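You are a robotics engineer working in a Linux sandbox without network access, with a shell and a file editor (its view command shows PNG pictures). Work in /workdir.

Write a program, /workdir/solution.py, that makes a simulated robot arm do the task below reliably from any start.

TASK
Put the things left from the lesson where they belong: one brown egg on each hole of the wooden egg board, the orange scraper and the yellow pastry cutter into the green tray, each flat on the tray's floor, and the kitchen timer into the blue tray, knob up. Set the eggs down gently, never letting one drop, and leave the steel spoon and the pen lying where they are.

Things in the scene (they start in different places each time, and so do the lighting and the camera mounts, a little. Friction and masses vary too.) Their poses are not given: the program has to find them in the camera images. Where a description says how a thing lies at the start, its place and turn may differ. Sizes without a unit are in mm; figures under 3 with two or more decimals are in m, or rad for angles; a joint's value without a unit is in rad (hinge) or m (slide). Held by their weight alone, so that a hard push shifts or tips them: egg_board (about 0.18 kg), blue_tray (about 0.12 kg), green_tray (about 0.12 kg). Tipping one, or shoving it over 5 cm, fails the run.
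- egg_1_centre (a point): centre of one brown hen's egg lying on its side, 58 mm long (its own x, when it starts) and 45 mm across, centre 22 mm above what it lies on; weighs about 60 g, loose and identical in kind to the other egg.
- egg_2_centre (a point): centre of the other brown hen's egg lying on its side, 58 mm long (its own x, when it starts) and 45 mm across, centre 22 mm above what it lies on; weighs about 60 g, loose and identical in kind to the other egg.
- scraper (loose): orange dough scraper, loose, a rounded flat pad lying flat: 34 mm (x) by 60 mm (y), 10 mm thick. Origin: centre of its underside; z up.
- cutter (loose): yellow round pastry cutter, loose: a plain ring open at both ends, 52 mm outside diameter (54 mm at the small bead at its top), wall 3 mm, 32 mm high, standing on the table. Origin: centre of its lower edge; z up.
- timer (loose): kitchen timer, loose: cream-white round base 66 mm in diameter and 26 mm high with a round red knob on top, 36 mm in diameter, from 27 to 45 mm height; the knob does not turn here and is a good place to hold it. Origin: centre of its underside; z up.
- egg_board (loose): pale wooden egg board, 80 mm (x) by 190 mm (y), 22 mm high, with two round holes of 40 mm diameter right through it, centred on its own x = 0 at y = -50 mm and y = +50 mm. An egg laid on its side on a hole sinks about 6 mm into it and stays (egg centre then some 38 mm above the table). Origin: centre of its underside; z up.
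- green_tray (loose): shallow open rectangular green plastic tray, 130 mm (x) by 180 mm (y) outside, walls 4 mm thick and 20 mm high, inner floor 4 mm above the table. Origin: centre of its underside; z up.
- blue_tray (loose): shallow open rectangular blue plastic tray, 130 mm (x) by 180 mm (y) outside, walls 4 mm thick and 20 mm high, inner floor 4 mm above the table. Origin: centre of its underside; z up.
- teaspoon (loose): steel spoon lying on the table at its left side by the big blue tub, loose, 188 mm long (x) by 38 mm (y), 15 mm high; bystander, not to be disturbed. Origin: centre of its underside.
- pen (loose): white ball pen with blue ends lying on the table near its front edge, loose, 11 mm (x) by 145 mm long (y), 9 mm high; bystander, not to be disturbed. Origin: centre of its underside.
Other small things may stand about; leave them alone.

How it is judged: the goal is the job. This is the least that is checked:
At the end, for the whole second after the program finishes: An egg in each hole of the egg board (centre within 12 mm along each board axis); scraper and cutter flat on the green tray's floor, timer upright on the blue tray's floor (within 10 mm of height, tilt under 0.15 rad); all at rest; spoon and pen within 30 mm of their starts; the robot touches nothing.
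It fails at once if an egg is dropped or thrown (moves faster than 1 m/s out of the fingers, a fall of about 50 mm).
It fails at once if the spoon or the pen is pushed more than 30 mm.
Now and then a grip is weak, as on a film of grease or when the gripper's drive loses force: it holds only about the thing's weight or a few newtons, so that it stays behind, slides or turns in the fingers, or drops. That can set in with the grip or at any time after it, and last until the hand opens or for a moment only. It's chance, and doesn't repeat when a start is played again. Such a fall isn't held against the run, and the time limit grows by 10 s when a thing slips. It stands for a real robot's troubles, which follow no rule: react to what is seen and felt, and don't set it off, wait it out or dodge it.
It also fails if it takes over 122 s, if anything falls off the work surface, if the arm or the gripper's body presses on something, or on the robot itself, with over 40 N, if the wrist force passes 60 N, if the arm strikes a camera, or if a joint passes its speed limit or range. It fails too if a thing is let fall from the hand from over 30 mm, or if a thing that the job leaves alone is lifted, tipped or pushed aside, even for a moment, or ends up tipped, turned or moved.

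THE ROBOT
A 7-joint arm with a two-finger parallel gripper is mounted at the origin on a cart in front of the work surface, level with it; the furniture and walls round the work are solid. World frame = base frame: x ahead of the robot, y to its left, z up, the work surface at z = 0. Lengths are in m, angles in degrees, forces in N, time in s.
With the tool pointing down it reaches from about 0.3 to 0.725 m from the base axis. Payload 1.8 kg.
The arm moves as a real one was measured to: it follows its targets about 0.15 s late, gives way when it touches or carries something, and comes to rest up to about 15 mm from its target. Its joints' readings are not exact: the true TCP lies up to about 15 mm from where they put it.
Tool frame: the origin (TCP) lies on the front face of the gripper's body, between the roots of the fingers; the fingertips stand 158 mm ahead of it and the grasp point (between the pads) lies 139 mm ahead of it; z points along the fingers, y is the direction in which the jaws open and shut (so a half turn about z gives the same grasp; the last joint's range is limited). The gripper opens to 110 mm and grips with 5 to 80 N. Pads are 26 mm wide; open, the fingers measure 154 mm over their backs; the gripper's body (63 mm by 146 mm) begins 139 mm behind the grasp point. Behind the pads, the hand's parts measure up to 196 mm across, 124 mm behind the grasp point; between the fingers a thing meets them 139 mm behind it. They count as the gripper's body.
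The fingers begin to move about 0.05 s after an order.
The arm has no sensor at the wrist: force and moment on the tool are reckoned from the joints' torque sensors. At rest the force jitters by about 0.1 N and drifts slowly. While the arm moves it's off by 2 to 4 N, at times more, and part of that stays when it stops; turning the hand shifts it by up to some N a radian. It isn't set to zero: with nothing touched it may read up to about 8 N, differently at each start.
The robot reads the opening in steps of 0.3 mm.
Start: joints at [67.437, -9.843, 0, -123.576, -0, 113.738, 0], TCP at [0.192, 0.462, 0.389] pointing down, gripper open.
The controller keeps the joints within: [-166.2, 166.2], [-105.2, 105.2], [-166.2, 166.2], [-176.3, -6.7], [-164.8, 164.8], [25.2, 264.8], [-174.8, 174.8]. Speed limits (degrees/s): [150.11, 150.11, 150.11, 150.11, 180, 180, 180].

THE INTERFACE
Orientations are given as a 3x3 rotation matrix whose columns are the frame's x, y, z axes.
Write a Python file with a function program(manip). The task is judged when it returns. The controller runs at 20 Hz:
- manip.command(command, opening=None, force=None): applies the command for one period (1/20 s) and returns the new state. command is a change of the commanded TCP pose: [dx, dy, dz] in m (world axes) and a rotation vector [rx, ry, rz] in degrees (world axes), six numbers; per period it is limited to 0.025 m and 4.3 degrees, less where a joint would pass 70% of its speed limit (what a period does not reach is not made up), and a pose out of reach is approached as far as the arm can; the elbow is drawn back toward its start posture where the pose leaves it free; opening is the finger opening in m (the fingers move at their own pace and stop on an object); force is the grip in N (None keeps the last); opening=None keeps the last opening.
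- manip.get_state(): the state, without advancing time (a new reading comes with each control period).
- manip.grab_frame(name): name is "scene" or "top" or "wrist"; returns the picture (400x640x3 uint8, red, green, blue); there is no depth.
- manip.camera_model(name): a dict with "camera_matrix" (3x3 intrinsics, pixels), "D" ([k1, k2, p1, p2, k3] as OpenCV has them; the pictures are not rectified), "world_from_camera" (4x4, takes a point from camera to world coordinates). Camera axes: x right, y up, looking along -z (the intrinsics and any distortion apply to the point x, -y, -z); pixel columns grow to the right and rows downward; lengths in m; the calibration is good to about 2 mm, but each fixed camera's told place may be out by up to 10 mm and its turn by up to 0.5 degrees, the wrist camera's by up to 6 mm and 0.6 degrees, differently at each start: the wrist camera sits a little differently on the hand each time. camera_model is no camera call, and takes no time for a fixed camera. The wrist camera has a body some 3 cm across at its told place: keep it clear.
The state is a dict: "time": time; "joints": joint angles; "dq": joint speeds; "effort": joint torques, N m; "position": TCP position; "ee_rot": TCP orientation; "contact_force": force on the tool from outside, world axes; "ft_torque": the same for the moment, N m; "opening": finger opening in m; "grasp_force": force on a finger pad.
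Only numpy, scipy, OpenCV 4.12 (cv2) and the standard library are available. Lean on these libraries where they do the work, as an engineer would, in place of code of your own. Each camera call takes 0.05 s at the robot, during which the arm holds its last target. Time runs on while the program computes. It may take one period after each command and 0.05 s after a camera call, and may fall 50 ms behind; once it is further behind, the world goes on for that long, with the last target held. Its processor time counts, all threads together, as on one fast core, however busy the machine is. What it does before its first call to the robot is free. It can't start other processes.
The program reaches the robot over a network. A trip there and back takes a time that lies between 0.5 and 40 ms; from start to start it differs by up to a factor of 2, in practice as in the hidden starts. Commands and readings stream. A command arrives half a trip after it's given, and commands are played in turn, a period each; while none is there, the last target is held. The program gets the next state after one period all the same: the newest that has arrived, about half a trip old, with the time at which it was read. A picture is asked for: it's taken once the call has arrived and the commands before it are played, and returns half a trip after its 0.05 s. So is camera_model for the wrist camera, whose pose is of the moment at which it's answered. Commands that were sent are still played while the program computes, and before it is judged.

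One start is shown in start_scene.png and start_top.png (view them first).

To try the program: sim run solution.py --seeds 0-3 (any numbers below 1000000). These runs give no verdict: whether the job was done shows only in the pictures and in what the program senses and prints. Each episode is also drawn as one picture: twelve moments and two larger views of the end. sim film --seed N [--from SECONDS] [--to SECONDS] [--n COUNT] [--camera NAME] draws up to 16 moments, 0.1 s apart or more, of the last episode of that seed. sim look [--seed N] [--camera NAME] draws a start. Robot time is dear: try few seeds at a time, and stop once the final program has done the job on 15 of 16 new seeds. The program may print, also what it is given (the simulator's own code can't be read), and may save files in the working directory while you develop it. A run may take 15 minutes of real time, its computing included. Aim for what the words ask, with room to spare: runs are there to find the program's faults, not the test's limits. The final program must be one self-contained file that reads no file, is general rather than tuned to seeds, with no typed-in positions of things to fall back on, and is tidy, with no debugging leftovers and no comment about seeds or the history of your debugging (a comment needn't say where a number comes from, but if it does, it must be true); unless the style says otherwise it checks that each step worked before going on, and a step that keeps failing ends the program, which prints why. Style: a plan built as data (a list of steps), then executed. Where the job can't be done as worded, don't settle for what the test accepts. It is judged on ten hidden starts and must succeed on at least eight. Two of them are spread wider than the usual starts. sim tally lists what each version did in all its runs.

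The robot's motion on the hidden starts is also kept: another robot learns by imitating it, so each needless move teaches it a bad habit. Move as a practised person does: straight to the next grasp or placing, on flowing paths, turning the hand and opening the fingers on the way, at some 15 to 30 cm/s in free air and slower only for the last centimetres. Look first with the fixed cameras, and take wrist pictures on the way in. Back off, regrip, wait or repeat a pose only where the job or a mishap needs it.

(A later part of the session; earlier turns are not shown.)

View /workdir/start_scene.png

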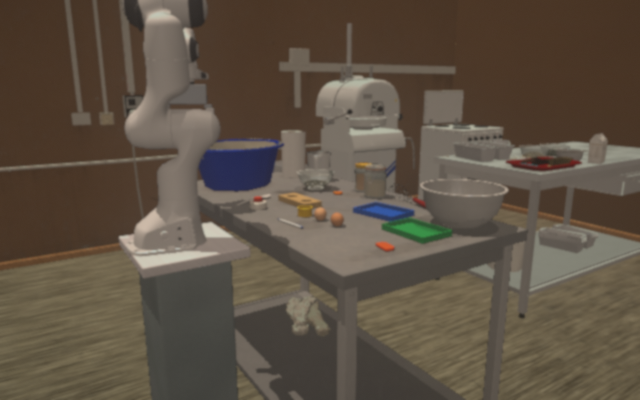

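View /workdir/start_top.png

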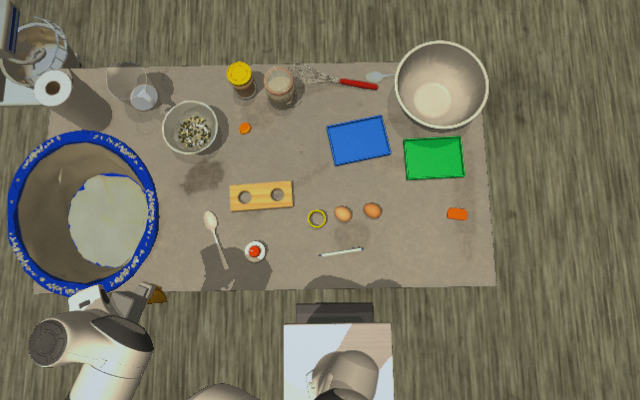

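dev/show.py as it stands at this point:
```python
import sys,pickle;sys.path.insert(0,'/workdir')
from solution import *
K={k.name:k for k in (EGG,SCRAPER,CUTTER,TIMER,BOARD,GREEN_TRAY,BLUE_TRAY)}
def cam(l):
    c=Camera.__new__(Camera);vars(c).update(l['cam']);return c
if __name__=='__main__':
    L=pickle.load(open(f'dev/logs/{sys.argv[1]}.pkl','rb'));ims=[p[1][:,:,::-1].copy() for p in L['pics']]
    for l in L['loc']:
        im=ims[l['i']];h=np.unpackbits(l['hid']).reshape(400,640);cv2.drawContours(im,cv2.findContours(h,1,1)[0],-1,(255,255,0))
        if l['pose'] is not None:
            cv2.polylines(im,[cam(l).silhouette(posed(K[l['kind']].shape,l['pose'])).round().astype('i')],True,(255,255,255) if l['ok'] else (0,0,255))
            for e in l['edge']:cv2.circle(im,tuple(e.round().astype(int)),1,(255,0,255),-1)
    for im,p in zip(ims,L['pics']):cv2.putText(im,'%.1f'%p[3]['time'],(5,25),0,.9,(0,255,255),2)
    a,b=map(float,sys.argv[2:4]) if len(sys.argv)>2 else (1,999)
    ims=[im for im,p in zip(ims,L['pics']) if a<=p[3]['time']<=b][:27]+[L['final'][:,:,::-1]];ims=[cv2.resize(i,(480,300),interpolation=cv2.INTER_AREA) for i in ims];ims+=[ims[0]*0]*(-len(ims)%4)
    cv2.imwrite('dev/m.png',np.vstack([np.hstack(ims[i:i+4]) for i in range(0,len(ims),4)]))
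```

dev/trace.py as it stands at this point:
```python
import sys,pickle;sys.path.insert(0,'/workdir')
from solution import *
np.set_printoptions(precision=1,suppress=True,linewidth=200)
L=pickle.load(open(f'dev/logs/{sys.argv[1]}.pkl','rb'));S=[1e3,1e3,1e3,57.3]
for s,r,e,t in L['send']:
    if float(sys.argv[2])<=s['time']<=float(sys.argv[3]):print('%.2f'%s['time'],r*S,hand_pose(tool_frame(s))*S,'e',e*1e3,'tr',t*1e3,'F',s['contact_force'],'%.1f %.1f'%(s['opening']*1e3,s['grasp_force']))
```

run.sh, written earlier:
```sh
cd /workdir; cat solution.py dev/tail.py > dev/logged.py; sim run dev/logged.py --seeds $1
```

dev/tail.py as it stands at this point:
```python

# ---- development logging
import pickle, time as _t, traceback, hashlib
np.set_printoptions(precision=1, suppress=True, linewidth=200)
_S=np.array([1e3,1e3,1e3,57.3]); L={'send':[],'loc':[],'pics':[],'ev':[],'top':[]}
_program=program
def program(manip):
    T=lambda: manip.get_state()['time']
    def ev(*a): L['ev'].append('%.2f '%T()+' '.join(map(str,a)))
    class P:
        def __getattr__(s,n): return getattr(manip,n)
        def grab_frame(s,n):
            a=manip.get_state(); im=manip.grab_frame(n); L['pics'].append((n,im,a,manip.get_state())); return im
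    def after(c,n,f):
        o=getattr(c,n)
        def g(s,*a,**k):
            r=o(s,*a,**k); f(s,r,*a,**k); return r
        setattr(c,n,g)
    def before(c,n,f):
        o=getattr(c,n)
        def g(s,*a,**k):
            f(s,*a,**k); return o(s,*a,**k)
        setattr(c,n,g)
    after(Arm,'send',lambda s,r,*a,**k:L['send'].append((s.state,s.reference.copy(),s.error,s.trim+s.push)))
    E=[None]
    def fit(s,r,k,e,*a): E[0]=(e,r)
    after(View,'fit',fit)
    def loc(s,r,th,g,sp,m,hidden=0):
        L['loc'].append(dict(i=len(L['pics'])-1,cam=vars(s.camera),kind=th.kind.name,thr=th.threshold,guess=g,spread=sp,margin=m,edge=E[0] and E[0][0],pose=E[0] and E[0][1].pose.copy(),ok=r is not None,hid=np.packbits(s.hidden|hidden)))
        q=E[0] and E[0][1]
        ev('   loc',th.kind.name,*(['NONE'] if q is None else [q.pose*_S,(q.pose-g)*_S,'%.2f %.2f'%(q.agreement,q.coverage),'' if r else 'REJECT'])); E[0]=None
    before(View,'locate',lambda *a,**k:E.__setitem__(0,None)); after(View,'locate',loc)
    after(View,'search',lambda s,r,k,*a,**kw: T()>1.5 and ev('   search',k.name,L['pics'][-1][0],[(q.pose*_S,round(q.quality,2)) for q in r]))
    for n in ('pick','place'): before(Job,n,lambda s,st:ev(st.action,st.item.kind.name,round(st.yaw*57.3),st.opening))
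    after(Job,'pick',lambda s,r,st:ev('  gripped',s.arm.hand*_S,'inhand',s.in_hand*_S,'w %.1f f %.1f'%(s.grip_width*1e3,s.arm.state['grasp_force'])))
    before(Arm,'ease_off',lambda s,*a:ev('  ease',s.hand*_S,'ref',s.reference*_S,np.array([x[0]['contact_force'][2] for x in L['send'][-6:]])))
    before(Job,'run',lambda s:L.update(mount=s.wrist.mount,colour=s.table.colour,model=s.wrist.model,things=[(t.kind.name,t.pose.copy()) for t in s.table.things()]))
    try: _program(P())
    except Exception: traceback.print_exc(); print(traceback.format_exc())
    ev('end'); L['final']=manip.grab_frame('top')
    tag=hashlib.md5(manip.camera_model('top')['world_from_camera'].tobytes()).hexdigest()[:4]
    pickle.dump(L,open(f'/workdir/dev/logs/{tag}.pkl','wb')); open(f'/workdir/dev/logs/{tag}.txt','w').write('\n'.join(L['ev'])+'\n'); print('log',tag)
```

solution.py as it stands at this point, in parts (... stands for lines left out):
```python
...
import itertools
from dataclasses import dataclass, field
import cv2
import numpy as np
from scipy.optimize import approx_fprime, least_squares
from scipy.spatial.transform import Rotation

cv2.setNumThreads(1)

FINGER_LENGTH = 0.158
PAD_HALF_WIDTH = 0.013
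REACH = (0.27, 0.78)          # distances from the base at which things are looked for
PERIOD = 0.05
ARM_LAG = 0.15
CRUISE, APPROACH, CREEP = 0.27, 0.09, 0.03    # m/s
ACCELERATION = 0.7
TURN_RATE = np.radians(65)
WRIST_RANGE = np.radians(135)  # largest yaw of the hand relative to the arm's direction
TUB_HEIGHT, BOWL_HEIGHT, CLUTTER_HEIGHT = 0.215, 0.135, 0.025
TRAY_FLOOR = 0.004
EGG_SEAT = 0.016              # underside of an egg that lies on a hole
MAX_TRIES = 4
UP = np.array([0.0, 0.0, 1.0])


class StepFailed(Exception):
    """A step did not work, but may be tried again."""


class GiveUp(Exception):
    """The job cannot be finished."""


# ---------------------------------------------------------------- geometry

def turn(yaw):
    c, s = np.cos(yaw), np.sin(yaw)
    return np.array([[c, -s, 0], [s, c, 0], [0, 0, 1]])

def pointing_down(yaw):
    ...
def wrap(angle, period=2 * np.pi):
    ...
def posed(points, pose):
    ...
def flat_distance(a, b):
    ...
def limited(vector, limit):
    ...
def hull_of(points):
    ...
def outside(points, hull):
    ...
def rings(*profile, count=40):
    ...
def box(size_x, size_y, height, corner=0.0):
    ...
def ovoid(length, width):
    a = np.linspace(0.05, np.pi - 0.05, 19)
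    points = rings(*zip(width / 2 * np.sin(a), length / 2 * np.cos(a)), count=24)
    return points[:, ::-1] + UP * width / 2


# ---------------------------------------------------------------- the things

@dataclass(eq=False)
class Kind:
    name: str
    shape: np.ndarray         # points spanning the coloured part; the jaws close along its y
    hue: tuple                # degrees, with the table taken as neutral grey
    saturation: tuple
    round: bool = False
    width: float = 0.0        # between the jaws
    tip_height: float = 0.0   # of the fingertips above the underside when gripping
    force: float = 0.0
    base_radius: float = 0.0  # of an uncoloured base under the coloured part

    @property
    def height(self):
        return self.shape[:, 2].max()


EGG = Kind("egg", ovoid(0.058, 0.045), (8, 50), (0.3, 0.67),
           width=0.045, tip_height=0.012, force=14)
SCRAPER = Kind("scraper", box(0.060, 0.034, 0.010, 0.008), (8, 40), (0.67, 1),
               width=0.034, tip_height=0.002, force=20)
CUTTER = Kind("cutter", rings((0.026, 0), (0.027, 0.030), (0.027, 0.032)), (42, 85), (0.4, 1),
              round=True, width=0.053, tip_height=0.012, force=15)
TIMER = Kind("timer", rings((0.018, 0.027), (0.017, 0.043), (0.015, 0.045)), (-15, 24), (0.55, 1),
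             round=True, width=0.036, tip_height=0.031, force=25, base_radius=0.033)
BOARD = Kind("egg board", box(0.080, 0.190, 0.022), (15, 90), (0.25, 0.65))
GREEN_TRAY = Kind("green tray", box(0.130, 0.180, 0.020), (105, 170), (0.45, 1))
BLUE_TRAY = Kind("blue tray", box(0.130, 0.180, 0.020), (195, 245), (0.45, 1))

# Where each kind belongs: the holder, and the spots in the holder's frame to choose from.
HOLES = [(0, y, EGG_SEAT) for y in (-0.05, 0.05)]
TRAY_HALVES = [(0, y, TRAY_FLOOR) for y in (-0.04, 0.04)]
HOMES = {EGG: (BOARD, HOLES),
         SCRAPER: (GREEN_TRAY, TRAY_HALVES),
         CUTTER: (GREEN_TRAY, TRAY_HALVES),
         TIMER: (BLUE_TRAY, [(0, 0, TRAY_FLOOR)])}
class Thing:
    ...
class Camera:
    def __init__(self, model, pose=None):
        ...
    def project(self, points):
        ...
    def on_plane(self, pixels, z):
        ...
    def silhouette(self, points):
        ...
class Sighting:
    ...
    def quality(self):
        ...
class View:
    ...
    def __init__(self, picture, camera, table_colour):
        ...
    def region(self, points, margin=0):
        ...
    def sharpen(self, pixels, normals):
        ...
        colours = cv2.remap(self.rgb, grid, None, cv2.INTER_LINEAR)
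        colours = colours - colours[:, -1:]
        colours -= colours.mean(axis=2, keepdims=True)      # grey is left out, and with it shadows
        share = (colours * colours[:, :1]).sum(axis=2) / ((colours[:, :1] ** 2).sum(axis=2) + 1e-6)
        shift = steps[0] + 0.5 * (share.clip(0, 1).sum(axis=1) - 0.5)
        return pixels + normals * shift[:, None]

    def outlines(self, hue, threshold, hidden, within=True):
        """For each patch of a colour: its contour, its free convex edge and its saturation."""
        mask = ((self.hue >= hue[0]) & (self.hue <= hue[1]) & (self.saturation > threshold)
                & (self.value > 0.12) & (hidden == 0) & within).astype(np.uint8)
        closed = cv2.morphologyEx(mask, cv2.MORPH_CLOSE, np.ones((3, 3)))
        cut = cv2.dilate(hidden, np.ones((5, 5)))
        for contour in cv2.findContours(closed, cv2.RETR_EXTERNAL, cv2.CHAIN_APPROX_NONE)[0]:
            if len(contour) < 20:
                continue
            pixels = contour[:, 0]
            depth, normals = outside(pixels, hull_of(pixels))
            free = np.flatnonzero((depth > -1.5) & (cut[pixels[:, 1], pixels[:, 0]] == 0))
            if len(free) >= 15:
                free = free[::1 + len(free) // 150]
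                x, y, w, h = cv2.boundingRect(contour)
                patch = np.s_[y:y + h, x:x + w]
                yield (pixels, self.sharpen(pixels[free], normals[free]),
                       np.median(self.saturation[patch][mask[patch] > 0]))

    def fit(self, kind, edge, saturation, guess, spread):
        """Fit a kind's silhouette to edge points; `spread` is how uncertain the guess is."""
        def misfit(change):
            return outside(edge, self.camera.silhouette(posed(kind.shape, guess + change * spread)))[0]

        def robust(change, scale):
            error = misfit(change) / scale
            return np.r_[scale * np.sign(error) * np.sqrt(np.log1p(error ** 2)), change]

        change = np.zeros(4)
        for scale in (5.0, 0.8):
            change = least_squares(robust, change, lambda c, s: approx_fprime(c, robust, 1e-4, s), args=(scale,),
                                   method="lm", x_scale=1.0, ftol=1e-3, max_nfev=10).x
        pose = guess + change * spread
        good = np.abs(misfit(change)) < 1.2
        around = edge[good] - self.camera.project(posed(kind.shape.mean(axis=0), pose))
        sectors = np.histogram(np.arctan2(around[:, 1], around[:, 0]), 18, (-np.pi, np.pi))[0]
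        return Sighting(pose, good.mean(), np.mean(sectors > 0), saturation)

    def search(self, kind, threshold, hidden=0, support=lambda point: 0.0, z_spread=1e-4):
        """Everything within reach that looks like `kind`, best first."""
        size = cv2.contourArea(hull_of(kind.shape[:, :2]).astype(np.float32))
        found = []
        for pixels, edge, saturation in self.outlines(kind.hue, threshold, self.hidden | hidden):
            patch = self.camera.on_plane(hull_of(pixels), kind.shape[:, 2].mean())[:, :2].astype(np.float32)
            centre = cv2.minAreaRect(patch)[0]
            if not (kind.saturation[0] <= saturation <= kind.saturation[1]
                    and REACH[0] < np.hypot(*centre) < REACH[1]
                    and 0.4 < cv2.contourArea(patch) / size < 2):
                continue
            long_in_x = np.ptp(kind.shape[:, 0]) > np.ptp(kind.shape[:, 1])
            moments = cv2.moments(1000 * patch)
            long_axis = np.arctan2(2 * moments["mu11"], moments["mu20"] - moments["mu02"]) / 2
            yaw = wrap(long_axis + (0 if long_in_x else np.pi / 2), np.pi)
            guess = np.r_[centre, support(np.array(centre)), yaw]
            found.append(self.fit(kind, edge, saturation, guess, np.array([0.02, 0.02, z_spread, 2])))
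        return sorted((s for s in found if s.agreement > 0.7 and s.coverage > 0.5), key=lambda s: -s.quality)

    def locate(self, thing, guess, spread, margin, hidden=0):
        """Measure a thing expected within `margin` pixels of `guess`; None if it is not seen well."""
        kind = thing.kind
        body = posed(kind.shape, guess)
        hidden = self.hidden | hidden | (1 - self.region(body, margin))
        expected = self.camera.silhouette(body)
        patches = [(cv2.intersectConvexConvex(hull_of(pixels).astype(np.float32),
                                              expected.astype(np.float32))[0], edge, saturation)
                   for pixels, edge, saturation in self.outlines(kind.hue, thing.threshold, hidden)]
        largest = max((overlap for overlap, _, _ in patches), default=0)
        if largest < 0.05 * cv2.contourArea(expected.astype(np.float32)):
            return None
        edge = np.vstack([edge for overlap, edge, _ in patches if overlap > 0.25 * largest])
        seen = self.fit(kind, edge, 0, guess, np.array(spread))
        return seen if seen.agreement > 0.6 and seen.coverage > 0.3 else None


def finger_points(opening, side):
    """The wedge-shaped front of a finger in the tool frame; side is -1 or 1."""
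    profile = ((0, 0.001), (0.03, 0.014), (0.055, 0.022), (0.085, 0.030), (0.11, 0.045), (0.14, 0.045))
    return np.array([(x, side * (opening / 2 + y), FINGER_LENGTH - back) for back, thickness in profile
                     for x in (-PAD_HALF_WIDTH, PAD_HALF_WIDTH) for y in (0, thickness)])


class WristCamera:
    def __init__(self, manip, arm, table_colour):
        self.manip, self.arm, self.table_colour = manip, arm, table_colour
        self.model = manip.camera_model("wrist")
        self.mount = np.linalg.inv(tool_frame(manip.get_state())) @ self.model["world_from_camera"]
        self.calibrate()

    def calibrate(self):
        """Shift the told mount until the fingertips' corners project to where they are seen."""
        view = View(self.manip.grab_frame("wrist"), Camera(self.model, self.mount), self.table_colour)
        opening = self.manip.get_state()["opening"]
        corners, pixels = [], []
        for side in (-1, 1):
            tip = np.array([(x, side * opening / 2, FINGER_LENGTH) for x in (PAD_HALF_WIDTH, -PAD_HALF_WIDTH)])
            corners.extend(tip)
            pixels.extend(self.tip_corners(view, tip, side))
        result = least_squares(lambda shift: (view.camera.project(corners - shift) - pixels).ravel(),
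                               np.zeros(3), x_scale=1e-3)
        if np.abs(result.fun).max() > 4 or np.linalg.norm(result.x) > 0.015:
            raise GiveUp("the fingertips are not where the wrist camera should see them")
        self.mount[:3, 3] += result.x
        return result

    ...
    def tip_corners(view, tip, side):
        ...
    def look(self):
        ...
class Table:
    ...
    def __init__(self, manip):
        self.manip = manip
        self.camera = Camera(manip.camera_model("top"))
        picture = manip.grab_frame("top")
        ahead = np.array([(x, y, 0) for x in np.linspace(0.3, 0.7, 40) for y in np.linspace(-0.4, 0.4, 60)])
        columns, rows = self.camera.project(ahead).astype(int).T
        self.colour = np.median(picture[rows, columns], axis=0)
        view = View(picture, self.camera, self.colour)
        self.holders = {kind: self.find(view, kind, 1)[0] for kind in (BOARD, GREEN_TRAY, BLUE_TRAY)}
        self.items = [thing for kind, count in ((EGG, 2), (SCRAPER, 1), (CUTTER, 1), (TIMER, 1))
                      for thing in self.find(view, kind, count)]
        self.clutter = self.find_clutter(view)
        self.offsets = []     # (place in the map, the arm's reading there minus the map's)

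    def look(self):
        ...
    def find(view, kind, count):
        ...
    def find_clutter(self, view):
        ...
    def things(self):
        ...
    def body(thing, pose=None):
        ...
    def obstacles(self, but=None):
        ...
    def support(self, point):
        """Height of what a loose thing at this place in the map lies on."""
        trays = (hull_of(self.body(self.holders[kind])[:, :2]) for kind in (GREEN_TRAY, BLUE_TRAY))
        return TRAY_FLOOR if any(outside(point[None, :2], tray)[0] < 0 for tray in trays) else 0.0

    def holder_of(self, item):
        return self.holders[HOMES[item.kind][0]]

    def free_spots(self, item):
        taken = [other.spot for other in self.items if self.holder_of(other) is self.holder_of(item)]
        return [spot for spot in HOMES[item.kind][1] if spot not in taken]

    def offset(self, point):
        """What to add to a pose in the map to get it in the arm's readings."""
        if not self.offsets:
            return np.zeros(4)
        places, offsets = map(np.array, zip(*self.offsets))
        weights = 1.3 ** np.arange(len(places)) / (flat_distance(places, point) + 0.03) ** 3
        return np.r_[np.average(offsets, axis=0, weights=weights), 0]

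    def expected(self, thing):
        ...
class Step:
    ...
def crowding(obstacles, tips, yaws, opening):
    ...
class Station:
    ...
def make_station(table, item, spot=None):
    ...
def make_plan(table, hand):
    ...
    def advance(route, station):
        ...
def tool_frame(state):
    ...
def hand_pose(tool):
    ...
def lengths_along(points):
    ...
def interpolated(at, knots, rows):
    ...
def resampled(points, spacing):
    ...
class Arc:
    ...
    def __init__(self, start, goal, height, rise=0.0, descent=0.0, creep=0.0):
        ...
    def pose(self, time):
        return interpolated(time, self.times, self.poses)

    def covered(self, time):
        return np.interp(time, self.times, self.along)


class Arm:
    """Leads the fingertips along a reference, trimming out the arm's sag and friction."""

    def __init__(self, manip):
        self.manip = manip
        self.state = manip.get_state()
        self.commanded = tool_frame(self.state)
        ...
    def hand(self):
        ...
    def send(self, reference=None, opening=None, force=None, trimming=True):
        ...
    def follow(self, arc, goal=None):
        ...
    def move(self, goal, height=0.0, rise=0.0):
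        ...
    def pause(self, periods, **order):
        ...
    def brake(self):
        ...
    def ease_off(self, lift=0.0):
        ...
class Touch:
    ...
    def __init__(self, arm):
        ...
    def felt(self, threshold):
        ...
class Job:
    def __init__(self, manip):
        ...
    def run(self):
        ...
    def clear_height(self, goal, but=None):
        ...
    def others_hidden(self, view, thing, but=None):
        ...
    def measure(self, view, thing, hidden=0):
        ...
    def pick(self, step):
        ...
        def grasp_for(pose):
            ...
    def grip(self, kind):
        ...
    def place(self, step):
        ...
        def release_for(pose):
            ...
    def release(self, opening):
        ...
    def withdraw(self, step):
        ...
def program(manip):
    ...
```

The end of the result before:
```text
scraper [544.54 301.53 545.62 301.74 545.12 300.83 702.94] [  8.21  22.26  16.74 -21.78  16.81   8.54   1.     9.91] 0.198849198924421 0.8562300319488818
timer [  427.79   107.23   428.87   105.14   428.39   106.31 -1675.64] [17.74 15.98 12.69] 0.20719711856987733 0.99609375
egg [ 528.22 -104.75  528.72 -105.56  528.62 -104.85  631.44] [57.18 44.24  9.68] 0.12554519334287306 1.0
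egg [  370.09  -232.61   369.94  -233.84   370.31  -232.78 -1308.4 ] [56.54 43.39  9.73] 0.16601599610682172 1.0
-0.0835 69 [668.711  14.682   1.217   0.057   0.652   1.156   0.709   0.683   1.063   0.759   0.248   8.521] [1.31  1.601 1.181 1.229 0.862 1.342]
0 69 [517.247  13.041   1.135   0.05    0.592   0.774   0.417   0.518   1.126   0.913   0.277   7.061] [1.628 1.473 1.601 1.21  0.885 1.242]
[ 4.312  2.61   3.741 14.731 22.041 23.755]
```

```bash
cd /workdir; python3 - <<'E'
s=open('/workdir/solution.py').read()
def rep(a,b):
    global s
    assert s.count(a)==1,a
    s=s.replace(a,b)
def between(a,b,new):
    global s
    i=s.index(a);j=s.index(b,i);s=s[:i]+new+s[j:]
rep("ARM_LAG = 0.15\n","")
between("def box(","# ------",'''def slab(outline, *levels):
    """Points of an outline, mirrored in the x axis, at levels given as (scale, z)."""
    return np.array([(scale * x, scale * y * side, z) for x, y in outline for side in (-1, 1) for scale, z in levels])


def box(size_x, size_y, height):
    return slab([(size_x / 2, size_y / 2), (-size_x / 2, size_y / 2)], (1, 0), (1, height))


def ovoid(length, width, taper, centre_height):
    a = np.linspace(0.05, np.pi - 0.05, 19)
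    points = rings(*zip(width / 2 * np.sin(a) * (1 - taper * np.cos(a)), length / 2 * np.cos(a)), count=24)
    return points[:, ::-1] + UP * centre_height


''')
between("    round: bool = False","    @property",'''    round: bool = False
    two_ended: bool = False   # looks different after a half turn
    width: float = 0.0        # between the jaws
    tip_height: float = 0.0   # of the fingertips above the underside when gripping
    force: float = 0.0
    base_radius: float = 0.0  # of an uncoloured base under the coloured part
    z_spread: float = 0.001   # how readily its apparent size corrects a known height

''')
between("EGG = Kind","BOARD = Kind",'''SCRAPER_OUTLINE = [(0.0297, 0.0084), (0.0218, 0.0168), (-0.0218, 0.0168), (-0.0297, 0.0084)]

EGG = Kind("egg", ovoid(0.057, 0.044, 0.097, 0.0225), (8, 50), (0.3, 0.67),
           two_ended=True, width=0.045, tip_height=0.013, force=14, z_spread=0.0003)
SCRAPER = Kind("scraper", slab(SCRAPER_OUTLINE, (0.95, 0), (1, 0.002), (1, 0.008), (0.95, 0.01)), (8, 40), (0.67, 1),
               width=0.034, tip_height=0.002, force=20, z_spread=0.0005)
CUTTER = Kind("cutter", rings((0.0255, 0), (0.0273, 0.030), (0.0273, 0.032)), (42, 85), (0.4, 1),
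              round=True, width=0.053, tip_height=0.012, force=15)
TIMER = Kind("timer", rings((0.0177, 0.027), (0.016, 0.042), (0.0127, 0.045)), (-15, 24), (0.55, 1),
             round=True, width=0.036, tip_height=0.031, force=25, base_radius=0.033, z_spread=0.0005)
''')
between("        change = np.zeros(4)\n        for scale","        good = np.abs",'''        change = np.zeros(4)
        for scale in (5.0, 0.8):
            change = least_squares(robust, change, lambda c, s: approx_fprime(c, robust, 1e-4, s), args=(scale,),
                                   method="lm", x_scale=1.0, ftol=3e-3, max_nfev=8).x
            if kind.two_ended and scale > 1:
                half_turn = np.array([0, 0, 0, np.pi])
                if np.abs(misfit(change + half_turn / spread)).sum() < np.abs(misfit(change)).sum():
                    guess = guess + half_turn
        pose = guess + change * spread
''')
rep("def outlines(self, hue, threshold, hidden, within=True)","def outlines(self, hue, threshold, hidden)");rep(" & within)",")")
rep("        self.mount[:3, 3] += result.x\n        return result\n","        self.mount[:3, 3] += result.x\n")
rep("""    def __init__(self, manip, arm, table_colour):
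        self.manip, self.arm, self.table_colour = manip, arm, table_colour""","""    def __init__(self, manip, table_colour):
        self.manip, self.table_colour = manip, table_colour""")
rep("""        picture = manip.grab_frame("top")
        ahead""","""        asked = manip.get_state()["time"]
        picture = manip.grab_frame("top")
        self.picture_time = np.clip(manip.get_state()["time"] - asked + 0.008, PERIOD, 2 * PERIOD)
        ahead""")
rep("""        return seen if seen.agreement > 0.6 and seen.coverage > 0.3 else None
""","""        return seen if seen.agreement > 0.6 and seen.coverage > 0.3 else None

    def hole_is_filled(self, board, pose, hole):
        \"\"\"Whether a hole of the board is in sight and no table shows through it.\"\"\"
        mouth = rings((0.018, BOARD.height)) + (*hole[:2], 0)
        inside = self.region(posed(mouth, pose)) > self.hidden
        area = cv2.contourArea(self.camera.silhouette(posed(mouth, pose)).astype(np.float32))
        return inside.sum() > 0.7 * area and np.mean(self.saturation[inside] > 0.8 * board.threshold) > 0.9
""")
s=s[:s.index("class Arm:")]+'''def jacobians(joints):
    """The arm's Jacobians at the flange and at the TCP."""
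    frame, origin, axes, origins = np.eye(3), np.zeros(3), [], []
    for (length, offset, twist), angle in zip(LINKS, np.radians(joints)):
        origin = origin + length * frame[:, 0]
        frame = frame @ np.roll(turn(np.radians(twist)), 1, axis=(0, 1)) @ turn(angle)
        origin = origin + offset * frame[:, 2]
        axes.append(frame[:, 2])
        origins.append(origin)
    return [np.c_[np.cross(axes, origin + ahead * frame[:, 2] - origins), axes].T for ahead in (0.107, 0.1905)]


def drag(state, twist, acceleration):
    """How far (shift, turn) a target must lead the TCP to overcome damping, friction and inertia."""
    flange, tcp = jacobians(state["joints"])
    speeds = np.radians(state["dq"])
    speeds = speeds + np.linalg.pinv(tcp) @ (twist - tcp @ speeds)
    stiffness = flange.T * HAND_STIFFNESS @ flange + np.diag(JOINT_STIFFNESS)
    damping = flange.T * HAND_DAMPING @ flange + np.diag(JOINT_DAMPING)
    torque = damping @ speeds + JOINT_FRICTION * np.tanh(speeds / 0.012) + flange[:3].T @ (ARM_MASS * acceleration)
    return tcp @ np.linalg.solve(stiffness, torque)


class Arm:
    """Leads the fingertips along a reference, making up for the arm's drag and sag."""

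    def __init__(self, manip, picture_time):
        self.manip, self.picture_time = manip, picture_time
        self.delay = picture_time - 0.01
        self.state = manip.get_state()
        self.commanded = tool_frame(self.state)
        self.reference, self.velocity = self.hand, np.zeros(4)
        self.history = [(self.state["time"], self.reference)]
        self.error, self.trim = np.zeros(3), np.zeros(3)
        self.opening = self.force = None      # the standing order to the fingers

    @property
    def hand(self):
        return hand_pose(tool_frame(self.state))

    def send(self, reference, velocity=np.zeros(4), acceleration=np.zeros(4), lead=0.0, trimming=True):
        """One control period.  Trimming must be off while the hand touches something."""
        self.reference, self.velocity = reference.copy(), velocity
        self.error = (interpolated(self.state["time"] - self.delay, *zip(*self.history)) - self.hand)[:3]
        if trimming:
            slow = np.interp(np.linalg.norm(velocity[:3]), (0.1, 0.2), (1, 0))
            self.trim += PERIOD * (2 * slow * limited(self.error, 0.006) - (1 - slow) * self.trim)
            self.trim = limited(self.trim, 0.02)
        target = reference + lead * velocity
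        ahead = drag(self.state, np.r_[velocity[:3], 0, 0, velocity[3]], acceleration[:3])
        rotation = Rotation.from_rotvec(ahead[3:]).as_matrix() @ pointing_down(target[3])
        position = target[:3] + UP * FINGER_LENGTH + ahead[:3] + self.trim
        shift = limited(position - self.commanded[:3, 3], 0.024)
        twist = limited(Rotation.from_matrix(rotation @ self.commanded[:3, :3].T).as_rotvec(), np.radians(4.2))
        self.commanded[:3, 3] += shift
        self.commanded[:3, :3] = Rotation.from_rotvec(twist).as_matrix() @ self.commanded[:3, :3]
        self.state = self.manip.command(np.r_[shift, np.degrees(twist)], self.opening, self.force)
        self.history = self.history[-10:] + [(self.state["time"], self.reference)]

    def follow(self, arc, goal=None, looks=()):
        """Run along an arc, yielding after each period the length to go and whether a picture is due.

        Pictures are due at the lengths to go in `looks`; the target is sent ahead so that the arm
        keeps moving while it is held for the picture.  The caller may change `goal` in place: the
        path then bends over to it, and the descent is held back until the hand is above it.
        """
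        goal = arc.goal if goal is None else goal
        looks, time, held_back = list(looks), 0.0, 0
        correction, drift, pace, left = np.zeros(4), np.zeros(4), 1.0, arc.length
        while time < arc.times[-1]:
            pending = goal - arc.goal - correction
            drift += 0.6 * (np.r_[limited(5 * pending[:3], 0.08), np.clip(5 * pending[3], -0.7, 0.7)] - drift)
            correction += PERIOD * drift
            astray = np.linalg.norm((pending[:3] + self.error)[:2]) + 0.02 * abs(pending[3])
            waiting = arc.descent - 0.015 < left < arc.descent and astray > 0.006 and held_back < 20
            held_back += waiting
            pace += 0.5 * ((0.0 if waiting else 1.0) - pace)
            time += pace * PERIOD
            left = arc.length - arc.covered(time)
            look = bool(looks) and left < looks[0] and time > 0.2
            before, now, after = (arc.pose(time + dt) for dt in (-0.1, 0, 0.1))
            self.send((before + 4 * now + after) / 6 + correction, pace * (after - before) / 0.2 + drift,
                      pace ** 2 * (before - 2 * now + after) / 0.1 ** 2, look * self.picture_time / 2)
            yield left, look
            if look:
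                looks.pop(0)
                time += pace * self.picture_time

    def move(self, goal, height=0.0, rise=0.0):
        for _ in self.follow(Arc(self.reference, goal, height, rise)):
            pass
        self.send(goal)

    def pause(self, periods):
        for _ in range(periods):
            self.send(self.reference, trimming=False)

    def brake(self):
        velocity = self.velocity * [1, 1, self.velocity[2] > 0, 1]
        for share in (0.8, 0.6, 0.4, 0.2, 0):
            self.send(self.reference + PERIOD * share * velocity, share * velocity, -2 * velocity)

    def ease_off(self, lift=0.0):
        """Stop pressing down: take the present height as the reference."""
        self.reference[2] = self.hand[2] + lift
        self.history = [(self.state["time"], self.reference)]
        self.trim[2] = 0


class Touch:
    """Notices the upward force of a contact, against the force read just before."""

    def __init__(self, arm):
        self.arm, self.readings = arm, []

    def felt(self, threshold):
        self.readings.append(self.arm.state["contact_force"][2])
        return len(self.readings) > 4 and self.readings[-1] - np.median(self.readings[-12:-2]) > threshold


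# ---------------------------------------------------------------- doing

class Job:
    def __init__(self, manip):
        self.table = Table(manip)
        self.wrist = WristCamera(manip, self.table.colour)
        self.arm = Arm(manip, self.table.picture_time)
        self.rise = 0.0           # how far the fingers must go straight up to be free
        self.grip_width = 0.0
        self.in_hand = None       # the held item's position relative to the hand

    def run(self):
        """Execute the plan.  After a failed step, find the item again and plan the rest anew."""
        actions = {"pick": self.pick, "place": self.place, "withdraw": self.withdraw}
        failures = dict.fromkeys(self.table.items, 0)
        plan = make_plan(self.table, self.arm.reference)
        while plan:
            step = plan.pop(0)
            try:
                actions[step.action](step)
            except StepFailed as failure:
                name = step.item.kind.name
                print(f"{step.action} {name}: {failure}")
                failures[step.item] += 1
                if failures[step.item] >= MAX_TRIES:
                    raise GiveUp(f"{MAX_TRIES} tries with the {name} failed, the last because {failure}")
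                self.recover(step)
                plan = make_plan(self.table, self.arm.reference)

    def pick(self, step):
        arm, table, item, kind = self.arm, self.table, step.item, step.item.kind

        def grasp_for(pose):
            yaw = step.yaw if kind.round else step.yaw + wrap(pose[3] - step.yaw, np.pi)
            return np.r_[pose[:3] + UP * kind.tip_height, yaw]

        goal = grasp_for(table.expected(item))
        descent = kind.height - kind.tip_height + (0.015 if table.offsets else 0.03)
        arc = Arc(arm.reference, goal, max(self.clear_height(goal), goal[2] + descent + 0.025), self.rise, descent)
        self.rise = 0.0
        pose, touched = None, False
        for left, look in arm.follow(arc, goal, looks=(descent + 0.08, descent + 0.02)):
            if arc.length - left > arc.rise + 0.01 or left < descent + 0.03:
                arm.opening = step.opening
            if look:
                view = self.wrist.look()[0]
                seen = self.measure(view, item, self.masks(view, table.lookalikes(item), 2))
                if seen is not None:
                    pose = seen
                    goal[:] = grasp_for(pose)
            if left < descent - 0.005 and pose is None:
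                raise StepFailed("it is not where it was seen")
            touched = left < descent and arm.state["grasp_force"] > 1
            if touched:
                break
        for _ in range(15):
            miss = (goal - arm.hand) * [1, 1, 1, 0]
            if touched or (np.hypot(*miss[:2]) < 0.003 and -0.0015 < miss[2] < 0.003):
                break
            arm.send(goal, 1.5 * miss)
            touched = arm.state["grasp_force"] > 1
        if touched:
            arm.ease_off(0.001)
            if arm.hand[2] > goal[2] + 0.007:
                raise StepFailed("the fingers met something on the way down")
        self.grip(kind)
        self.in_hand = (pose - arm.hand)[:3] @ turn(arm.hand[3]) * [1, 0, 1]

    def place(self, step):
        arm, table, item, kind = self.arm, self.table, step.item, step.item.kind
        holder = table.holder_of(item)
        holder_pose = table.expected(holder)
        overshoot = 0.012         # the path aims below the spot, and ends on contact

        def release_for(pose):
            return np.r_[posed(np.array(step.spot), pose) - turn(step.yaw) @ self.in_hand - UP * overshoot, step.yaw]

        goal = release_for(holder_pose)
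        descent = overshoot + 0.025
        height = max(self.clear_height(goal, but=item) + kind.tip_height, goal[2] + descent + 0.02)
        arc = Arc(arm.reference, goal, height, 0.02, descent, creep=overshoot + 0.007)
        touch = Touch(arm)
        for left, look in arm.follow(arc, goal, looks=(descent + 0.08, descent + 0.02)):
            if arm.state["opening"] < self.grip_width - 0.01:
                raise StepFailed("it slipped out of the fingers")
            if look:
                seen = self.measure_while_holding(item, holder)
                holder_pose = holder_pose if seen is None else seen
                goal[:] = release_for(holder_pose)
            if touch.felt(2.5 if left < overshoot + 0.005 else 6) and left < descent:
                break
        arm.ease_off()
        self.release(step.opening)
        self.rise = kind.height - kind.tip_height + 0.005

        view = self.wrist.look()[0]
        pose = np.r_[posed(np.array(step.spot), holder_pose), step.yaw]
        if kind is EGG:
            in_place = view.hole_is_filled(holder, holder_pose, step.spot)
        else:
            seen = view.locate(item, pose, (0.01, 0.01, 0.0005, 0.3), 25)
            in_place = seen is not None and flat_distance(seen.pose, pose) < 0.015
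        if not in_place:
            raise StepFailed("it is not seen in its place")
        item.pose, item.spot = np.r_[posed(np.array(step.spot), holder.pose), step.yaw], step.spot

    def withdraw(self, step):
        if self.rise:
            self.arm.move(self.arm.reference + np.r_[UP * (self.rise + 0.04), 0])

    def grip(self, kind):
        arm = self.arm
        arm.force = kind.force
        for arm.opening in np.arange(arm.state["opening"] - 0.007, kind.width - 0.004, -0.007):
            arm.pause(1)
        arm.opening = 0.0
        for _ in range(15):
            before = arm.state["opening"]
            arm.pause(1)
            if before - arm.state["opening"] < 0.0005:
                break
        self.grip_width = arm.state["opening"]
        if abs(self.grip_width - kind.width) > 0.008:
            raise StepFailed(f"the fingers closed to {1000 * self.grip_width:.0f} mm")

    def release(self, opening):
        arm = self.arm
        for arm.opening in np.linspace(arm.state["opening"], opening, 5)[1:]:
            arm.pause(1)
        for _ in range(20):
            if arm.state["opening"] > opening - 0.004:
                return
            arm.pause(1)
        raise GiveUp("the fingers do not open")

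    def clear_height(self, goal, but=None):
        """Height that passes over the low things between the hand and a goal."""
        offset = self.table.offset(goal)[:3]
        points = self.table.obstacles(but)
        points = points[points[:, 2] < BOWL_HEIGHT - 0.01] + offset
        way = resampled(np.array([self.arm.reference[:2], goal[:2]]), 0.03)
        near = flat_distance(points[:, None], way).min(axis=1) < 0.065
        return points[near, 2].max(initial=offset[2] + 0.02) + 0.028

    def masks(self, view, things, margin, in_map=False):
        """The pixels that some things cover."""
        mask = np.zeros_like(view.hidden)
        for thing in things:
            mask |= view.region(self.table.body(thing, None if in_map else self.table.expected(thing)), margin)
        return mask

    def measure(self, view, thing, hidden):
        """A thing's pose in the arm's readings, or None.  Also learns how the map is offset there."""
        table = self.table
        if table.offsets:
            spread, margin = (0.01, 0.01, thing.kind.z_spread, 0.5), 35
        else:
            spread, margin = (0.03, 0.03, 0.01, 0.5), 60
        seen = view.locate(thing, table.expected(thing), spread, margin, hidden)
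        if seen is None:
            return None
        table.offsets.append((thing.pose[:2].copy(), (seen.pose - thing.pose)[:3]))
        return seen.pose

    def measure_while_holding(self, item, holder):
        """See where the item sits along the pads, and measure its holder around it."""
        view, hand = self.wrist.look()
        held = np.r_[posed(self.in_hand, hand), hand[3]]
        seen = view.locate(item, held, (0.005, 0.001, 0.0003, 0.1), 20)
        if seen is not None:
            held = seen.pose
            self.in_hand[0] = ((held - hand)[:3] @ turn(hand[3]))[0]
        hidden = view.region(self.table.body(item, held), 8) | self.masks(view, self.table.contents(holder), 8)
        return self.measure(view, holder, hidden)

    def recover(self, step):
        """Let go, and look for the item: from where the hand is, from higher up, from out of the way."""
        arm, item = self.arm, step.item
        arm.brake()
        self.release(step.opening)
        self.rise = 0.0
        here = arm.reference.copy()
        swing = -0.6 if here[1] > 0 else 0.6
        aside = turn(swing) @ np.r_[0.42 * here[:2] / np.hypot(*here[:2]), 0.2]
        for outlook in (np.r_[here[:2], max(here[2], item.kind.height + 0.03), here[3]],
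                        np.r_[here[:2], 0.2, here[3]], np.r_[aside, here[3] + swing]):
            if np.linalg.norm(outlook - arm.reference) > 0.003:
                arm.move(outlook)
            if self.find_again(item):
                return
        raise GiveUp(f"the {item.kind.name} is not to be seen within reach, lying so that it can be gripped")

    def find_again(self, item):
        """Follow a lost item with the cameras until it lies still, and enter it in the map."""
        last = None
        for _ in range(30):
            pose = self.glimpse(item)
            if pose is None:
                return False
            if last is not None and flat_distance(pose, last) < 0.0015:
                break
            last = pose
            self.arm.pause(3)
        item.pose = pose
        item.spot = self.table.spot_reached(item)
        return True

    def glimpse(self, item):
        """A lost item's pose in the map, from the wrist camera or else the top camera, or None."""
        table, holder = self.table, self.table.holder_of(item)
        for in_map in (False, True):
            view = table.look() if in_map else self.wrist.look()[0]
            offset = np.zeros(4) if in_map else table.offset(self.arm.reference)
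            found = view.search(item.kind, item.threshold, self.masks(view, table.lookalikes(item), 1, in_map),
                                lambda point: table.support(point - offset[:2]) + offset[2])
            if found:
                return found[0].pose - offset
            for hole in table.free_spots(item) if item.kind is EGG else ():
                if not in_map and view.hole_is_filled(holder, table.expected(holder), hole):
                    return np.r_[posed(np.array(hole), holder.pose), 0]
        return None


def program(manip):
    try:
        Job(manip).run()
        print("done: everything is in its place")
    except GiveUp as reason:
        print(f"stopped: {reason}")
'''
rep("UP = np.array([0.0, 0.0, 1.0])\n",'''UP = np.array([0.0, 0.0, 1.0])

# The arm as links (modified Denavit-Hartenberg a, d, alpha) pulled to their target by springs.
LINKS = ((0, 0.333, 0), (0, 0, -90), (0, 0.316, 90), (0.0825, 0, 90), (-0.0825, 0.384, -90), (0, 0, 90), (0.088, 0, 90))
HAND_STIFFNESS = np.repeat((670, 14.7), 3)
HAND_DAMPING = np.repeat((45, 2.4), 3)
JOINT_STIFFNESS = np.array((40, 30, 50, 25, 35, 25, 10))
JOINT_DAMPING = np.array((4.8, 7.2, 6, 6, 3.6, 2.4, 1.2))
JOINT_FRICTION = np.array((0.6, 1.1, 0.65, 0.7, 0.9, 0.7, 0.25))
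ARM_MASS = 8.5
''')
between("    def free_spots","    def offset",'''    def contents(self, holder):
        return [item for item in self.items if item.spot and self.holder_of(item) is holder]

    def lookalikes(self, item):
        """The other things of an item's colour."""
        return [thing for thing in self.things() if item.kind is EGG and thing.kind in (EGG, BOARD) and thing is not item]

    def free_spots(self, item):
        taken = [other.spot for other in self.contents(self.holder_of(item))]
        return [spot for spot in HOMES[item.kind][1] if spot not in taken]

    def spot_reached(self, item):
        """The spot on which a fallen item happens to lie well, leaving room for the others; or None."""
        holder = self.holder_of(item)
        local = (self.body(item) - holder.pose[:3]) @ turn(holder.pose[3])
        (miss, spot), *others = sorted((flat_distance(local.mean(axis=0), np.array(spot)), spot)
                                       for spot in HOMES[item.kind][1])
        inside = miss < 0.005 if item.kind is EGG else np.all(np.abs(local[:, :2]) < TRAY_INSIDE)
        return spot if inside and spot in self.free_spots(item) and all(gap > 0.07 for gap, _ in others) else None

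''')
rep("TRAY_FLOOR = 0.004\n","TRAY_FLOOR = 0.004\nTRAY_INSIDE = (0.060, 0.085)  # half sizes of a tray's floor\n")
rep("support=lambda point: 0.0, z_spread=1e-4)","support=lambda point: 0.0)");rep("0.02, 0.02, z_spread, 2","0.02, 0.02, 0.0005, 2")
open('/workdir/solution.py','w').write(s)
E
sed -i 's/s.trim+s.push/s.trim.copy()/' dev/tail.py; time bash dev/run.sh 0; cat dev/logs/cd0c.txt; python3 dev/show.py cd0c; python3 dev/trace.py cd0c 1.8 7
```

View /workdir/dev/m.png

```text
seed 0: ran (4.84 s, 0.29 s of it while the program computed)
  peaks (forces smoothed over 0.04 s; joint_speed as a share of its limit): {'wrist_N': 2.16, 'joint_speed': 0.2}
  printed:
    Traceback (most recent call last):
      File "/workdir/dev/logged.py", line 1040, in program
        try: _program(P())
             ~~~~~~~~^^^^^
      File "/workdir/dev/logged.py", line 999, in program
        Job(manip).run()
        ~~~~~~~~~~~~~~^^
      File "/workdir/dev/logged.py", line 1024, in g
        f(s,*a,**k); return o(s,*a,**k)
                            ~^^^^^^^^^^
      File "/workdir/dev/logged.py", line 793, in run
        actions[step.action](step)
        ~~~~~~~~~~~~~~~~~~~~^^^^^^
      File "/workdir/dev/logged.py", line 1019, in g
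        r=o(s,*a,**k); f(s,r,*a,**k); return r
                       ~^^^^^^^^^^^^
      File "/workdir/dev/logged.py", line 1037, in <lambda>
        after(Job,'pick',lambda s,r,st:ev('  gripped',s.arm.hand*_S,'inhand',s.in_hand*_S,'w %.1f f %.1f'%(s.grip_width*1e3,s.arm.state['grasp_force'])))
                                                                             ~~~~~~~~~^~~
    ValueError: operands could not be broadcast together with shapes (3,) (4,) 
    Traceback (most recent call last):
      File "/workdir/dev/logged.py", line 1040, in program
        try: _program(P())
             ~~~~~~~~^^^^^
      File "/workdir/dev/logged.py", line 999, in program
        Job(manip).run()
        ~~~~~~~~~~~~~~^^
      File "/workdir/dev/logged.py", line 1024, in g
        f(s,*a,**k); return o(s,*a,**k)
                            ~^^^^^^^^^^
      File "/workdir/dev/logged.py", line 793, in run
        actions[step.action](step)
        ~~~~~~~~~~~~~~~~~~~~^^^^^^
      File "/workdir/dev/logged.py", line 1019, in g
        r=o(s,*a,**k); f(s,r,*a,**k); return r
                       ~^^^^^^^^^^^^
      File "/workdir/dev/logged.py", line 1037, in <lambda>
        after(Job,'pick',lambda s,r,st:ev('  gripped',s.arm.hand*_S,'inhand',s.in_hand*_S,'w %.1f f %.1f'%(s.grip_width*1e3,s.arm.state['grasp_force'])))
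                                                                             ~~~~~~~~~^~~
    ValueError: operands could not be broadcast together with shapes (3,) (4,) 
    
    log cd0c
seed 0 drawn, picture: /workdir/pics/film_36_0.png
1 run
0.43 pick timer 45 0.062
2.10    loc timer [428.4 105.2   0.8 -89.8] [ 0.9 -4.3  0.8  5.4] 1.00 0.56 
2.42    loc timer [428.1 105.4   0.8 -95.3] [-0.3  0.1  0.  -0.1] 1.00 1.00 
3.47 end
1.83 [365.1 202.6 134.5  50.6] [352.9 216.9 140.2  51.1] e [ 3.9 -1.8 -0.9] tr [ 0.1 -0.1 -0. ] F [ 4.8  3.3 -6.3] 62.1 0.0
1.88 [372.3 191.8 130.5  49.8] [360.1 206.6 136.3  50.4] e [ 4.1 -2.2 -1.2] tr [ 0.1 -0.1 -0. ] F [ 4.8  3.5 -6.7] 62.1 0.0
1.93 [379.4 181.2 126.5  49. ] [367.3 196.3 132.2  49.6] e [ 4.1 -2.7 -1.3] tr [ 0.1 -0.1 -0. ] F [ 5.2  3.6 -6.4] 62.1 0.0
1.98 [386.5 170.7 122.5  48.3] [374.6 185.9 127.9  48.8] e [ 4.  -3.1 -1.2] tr [ 0.1 -0.1 -0. ] F [ 6.   4.1 -6.5] 62.1 0.0
2.03 [393.2 160.6 118.4  47.5] [381.8 175.5 123.3  48. ] e [ 3.9 -3.3 -0.8] tr [ 0.1 -0.1 -0. ] F [ 5.3  4.1 -6.9] 62.1 0.0
2.15 [407.2 139.3 108.6  46.2] [397.2 151.5 111.7  46.3] e [ 3.8 -3.5 -0.3] tr [ 0.1 -0.1 -0. ] F [ 5.3  3.  -8. ] 62.1 0.0
2.20 [412.4 131.1 104.3  45.8] [402.7 142.1 106.9  45.8] e [ 3.3 -1.9  1.7] tr [ 0.1 -0.1 -0. ] F [ 5.5  2.1 -7.4] 62.1 0.0
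2.25 [417.  123.7  99.8  45.5] [407.2 134.6 102.7  45.5] e [ 3.7 -1.6  2.3] tr [ 0.1 -0.1  0. ] F [ 4.1  3.2 -6.5] 62.1 0.0
2.30 [420.8 117.6  95.1  45.3] [411.4 128.   98.7  45.2] e [ 4.5 -2.5  2.2] tr [ 0.3 -0.2  0.1] F [ 3.5  3.7 -6.5] 62.1 0.0
2.35 [423.9 112.7  90.2  45.1] [415.2 122.4  94.7  45. ] e [ 5.  -3.4  1.7] tr [ 0.5 -0.4  0.2] F [ 4.9  2.5 -6.7] 62.1 0.0
2.47 [427.7 106.8  78.4  45. ] [422.6 111.7  83.   44.8] e [ 5.1 -4.1  1. ] tr [ 1.  -0.7  0.3] F [ 5.4  2.4 -6.4] 62.1 0.0
2.52 [428.1 106.   73.7  45. ] [424.4 108.2  77.5  44.8] e [ 3.3 -2.1  1.1] tr [ 1.3 -1.   0.4] F [ 5.6  1.  -7.4] 62.1 0.0
2.57 [428.2 105.6  69.2  45. ] [425.7 106.4  72.7  44.8] e [ 3.1 -1.1  1.5] tr [ 1.6 -1.1  0.5] F [ 5.8  1.4 -6.7] 62.1 0.0
2.62 [428.2 105.5  64.7  45. ] [427.  106.   68.5  44.8] e [ 2.3 -0.3  1.6] tr [ 1.9 -1.1  0.7] F [ 5.9  2.5 -6.4] 62.1 0.0
2.67 [428.2 105.4  60.2  45. ] [428.1 105.8  64.5  44.8] e [ 1.2 -0.3  1.2] tr [ 2.  -1.1  0.8] F [ 5.8  2.8 -6.3] 62.1 0.0
2.72 [428.2 105.4  55.7  45. ] [428.8 105.6  60.5  44.8] e [ 0.1 -0.3  0.7] tr [ 2.  -1.2  0.9] F [ 5.5  2.8 -6.7] 62.1 0.0
2.77 [428.2 105.4  51.2  45. ] [429.2 105.3  56.3  44.8] e [-0.6 -0.2  0.3] tr [ 1.9 -1.2  0.9] F [ 5.6  2.6 -6.5] 62.1 0.0
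2.82 [428.2 105.4  46.8  45. ] [429.3 105.   52.   44.8] e [-1.   0.1 -0. ] tr [ 1.8 -1.2  0.9] F [ 5.5  2.1 -6.2] 62.1 0.0
2.87 [428.1 105.4  42.6  45. ] [429.3 104.8  47.6  44.8] e [-1.2  0.3 -0.2] tr [ 1.7 -1.1  0.9] F [ 5.1  1.8 -6.2] 62.1 0.0
2.92 [428.1 105.4  39.   45. ] [429.3 104.7  43.3  44.8] e [-1.2  0.6 -0.2] tr [ 1.6 -1.1  0.9] F [ 5.7  2.3 -6.4] 62.1 0.0
2.97 [428.1 105.4  36.2  45. ] [429.4 104.8  39.3  44.8] e [-1.1  0.7 -0.1] tr [ 1.5 -1.   0.9] F [ 5.8  2.5 -6.2] 62.1 0.0
3.02 [428.1 105.4  34.1  45. ] [429.8 105.   36.   44.8] e [-1.3  0.6  0.1] tr [ 1.4 -1.   0.9] F [ 5.6  2.4 -6.9] 62.1 0.0
3.07 [428.1 105.4  33.   45. ] [430.2 105.3  33.6  44.8] e [-1.6  0.3  0.5] tr [ 1.2 -0.9  0.9] F [ 6.6  2.7 -7. ] 62.1 0.0
3.12 [428.1 105.4  32.1  45. ] [430.6 105.6  32.1  44.8] e [-2.1  0.   0.7] tr [ 1.  -0.9  1. ] F [ 6.7  2.7 -7. ] 62.1 0.0
3.17 [428.1 105.4  32.1  45. ] [430.6 105.7  31.1  44.8] e [-2.4 -0.2  1.1] tr [ 1.  -0.9  1. ] F [ 6.6  2.5 -7.1] 62.1 0.0
3.22 [428.1 105.4  32.1  45. ] [430.4 105.6  30.8  44.8] e [-2.5 -0.3  1.1] tr [ 1.  -0.9  1. ] F [ 6.5  2.4 -6.8] 58.8 0.0
3.27 [428.1 105.4  32.1  45. ] [430.4 105.5  30.8  44.8] e [-2.3 -0.3  1.4] tr [ 1.  -0.9  1. ] F [ 7.   2.6 -6.3] 53.1 0.0
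3.32 [428.1 105.4  32.1  45. ] [430.5 105.4  30.8  44.8] e [-2.3 -0.2  1.4] tr [ 1.  -0.9  1. ] F [ 6.3  2.4 -6.5] 46.8 0.0
3.37 [428.1 105.4  32.1  45. ] [430.5 105.3  30.8  44.8] e [-2.3 -0.   1.3] tr [ 1.  -0.9  1. ] F [ 6.2  2.2 -6.4] 39.9 0.1
3.42 [428.1 105.4  32.1  45. ] [430.5 105.2  30.8  44.8] e [-2.4  0.1  1.3] tr [ 1.  -0.9  1. ] F [ 7.8  2.3 -6.2] 31.5 19.8
3.47 [428.1 105.4  32.1  45. ] [430.5 105.2  30.8  44.8] e [-2.4  0.1  1.3] tr [ 1.  -0.9  1. ] F [ 6.2  2.7 -6.8] 31.2 25.0

real	0m13.752s
user	0m0.020s
sys	0m0.021s
```

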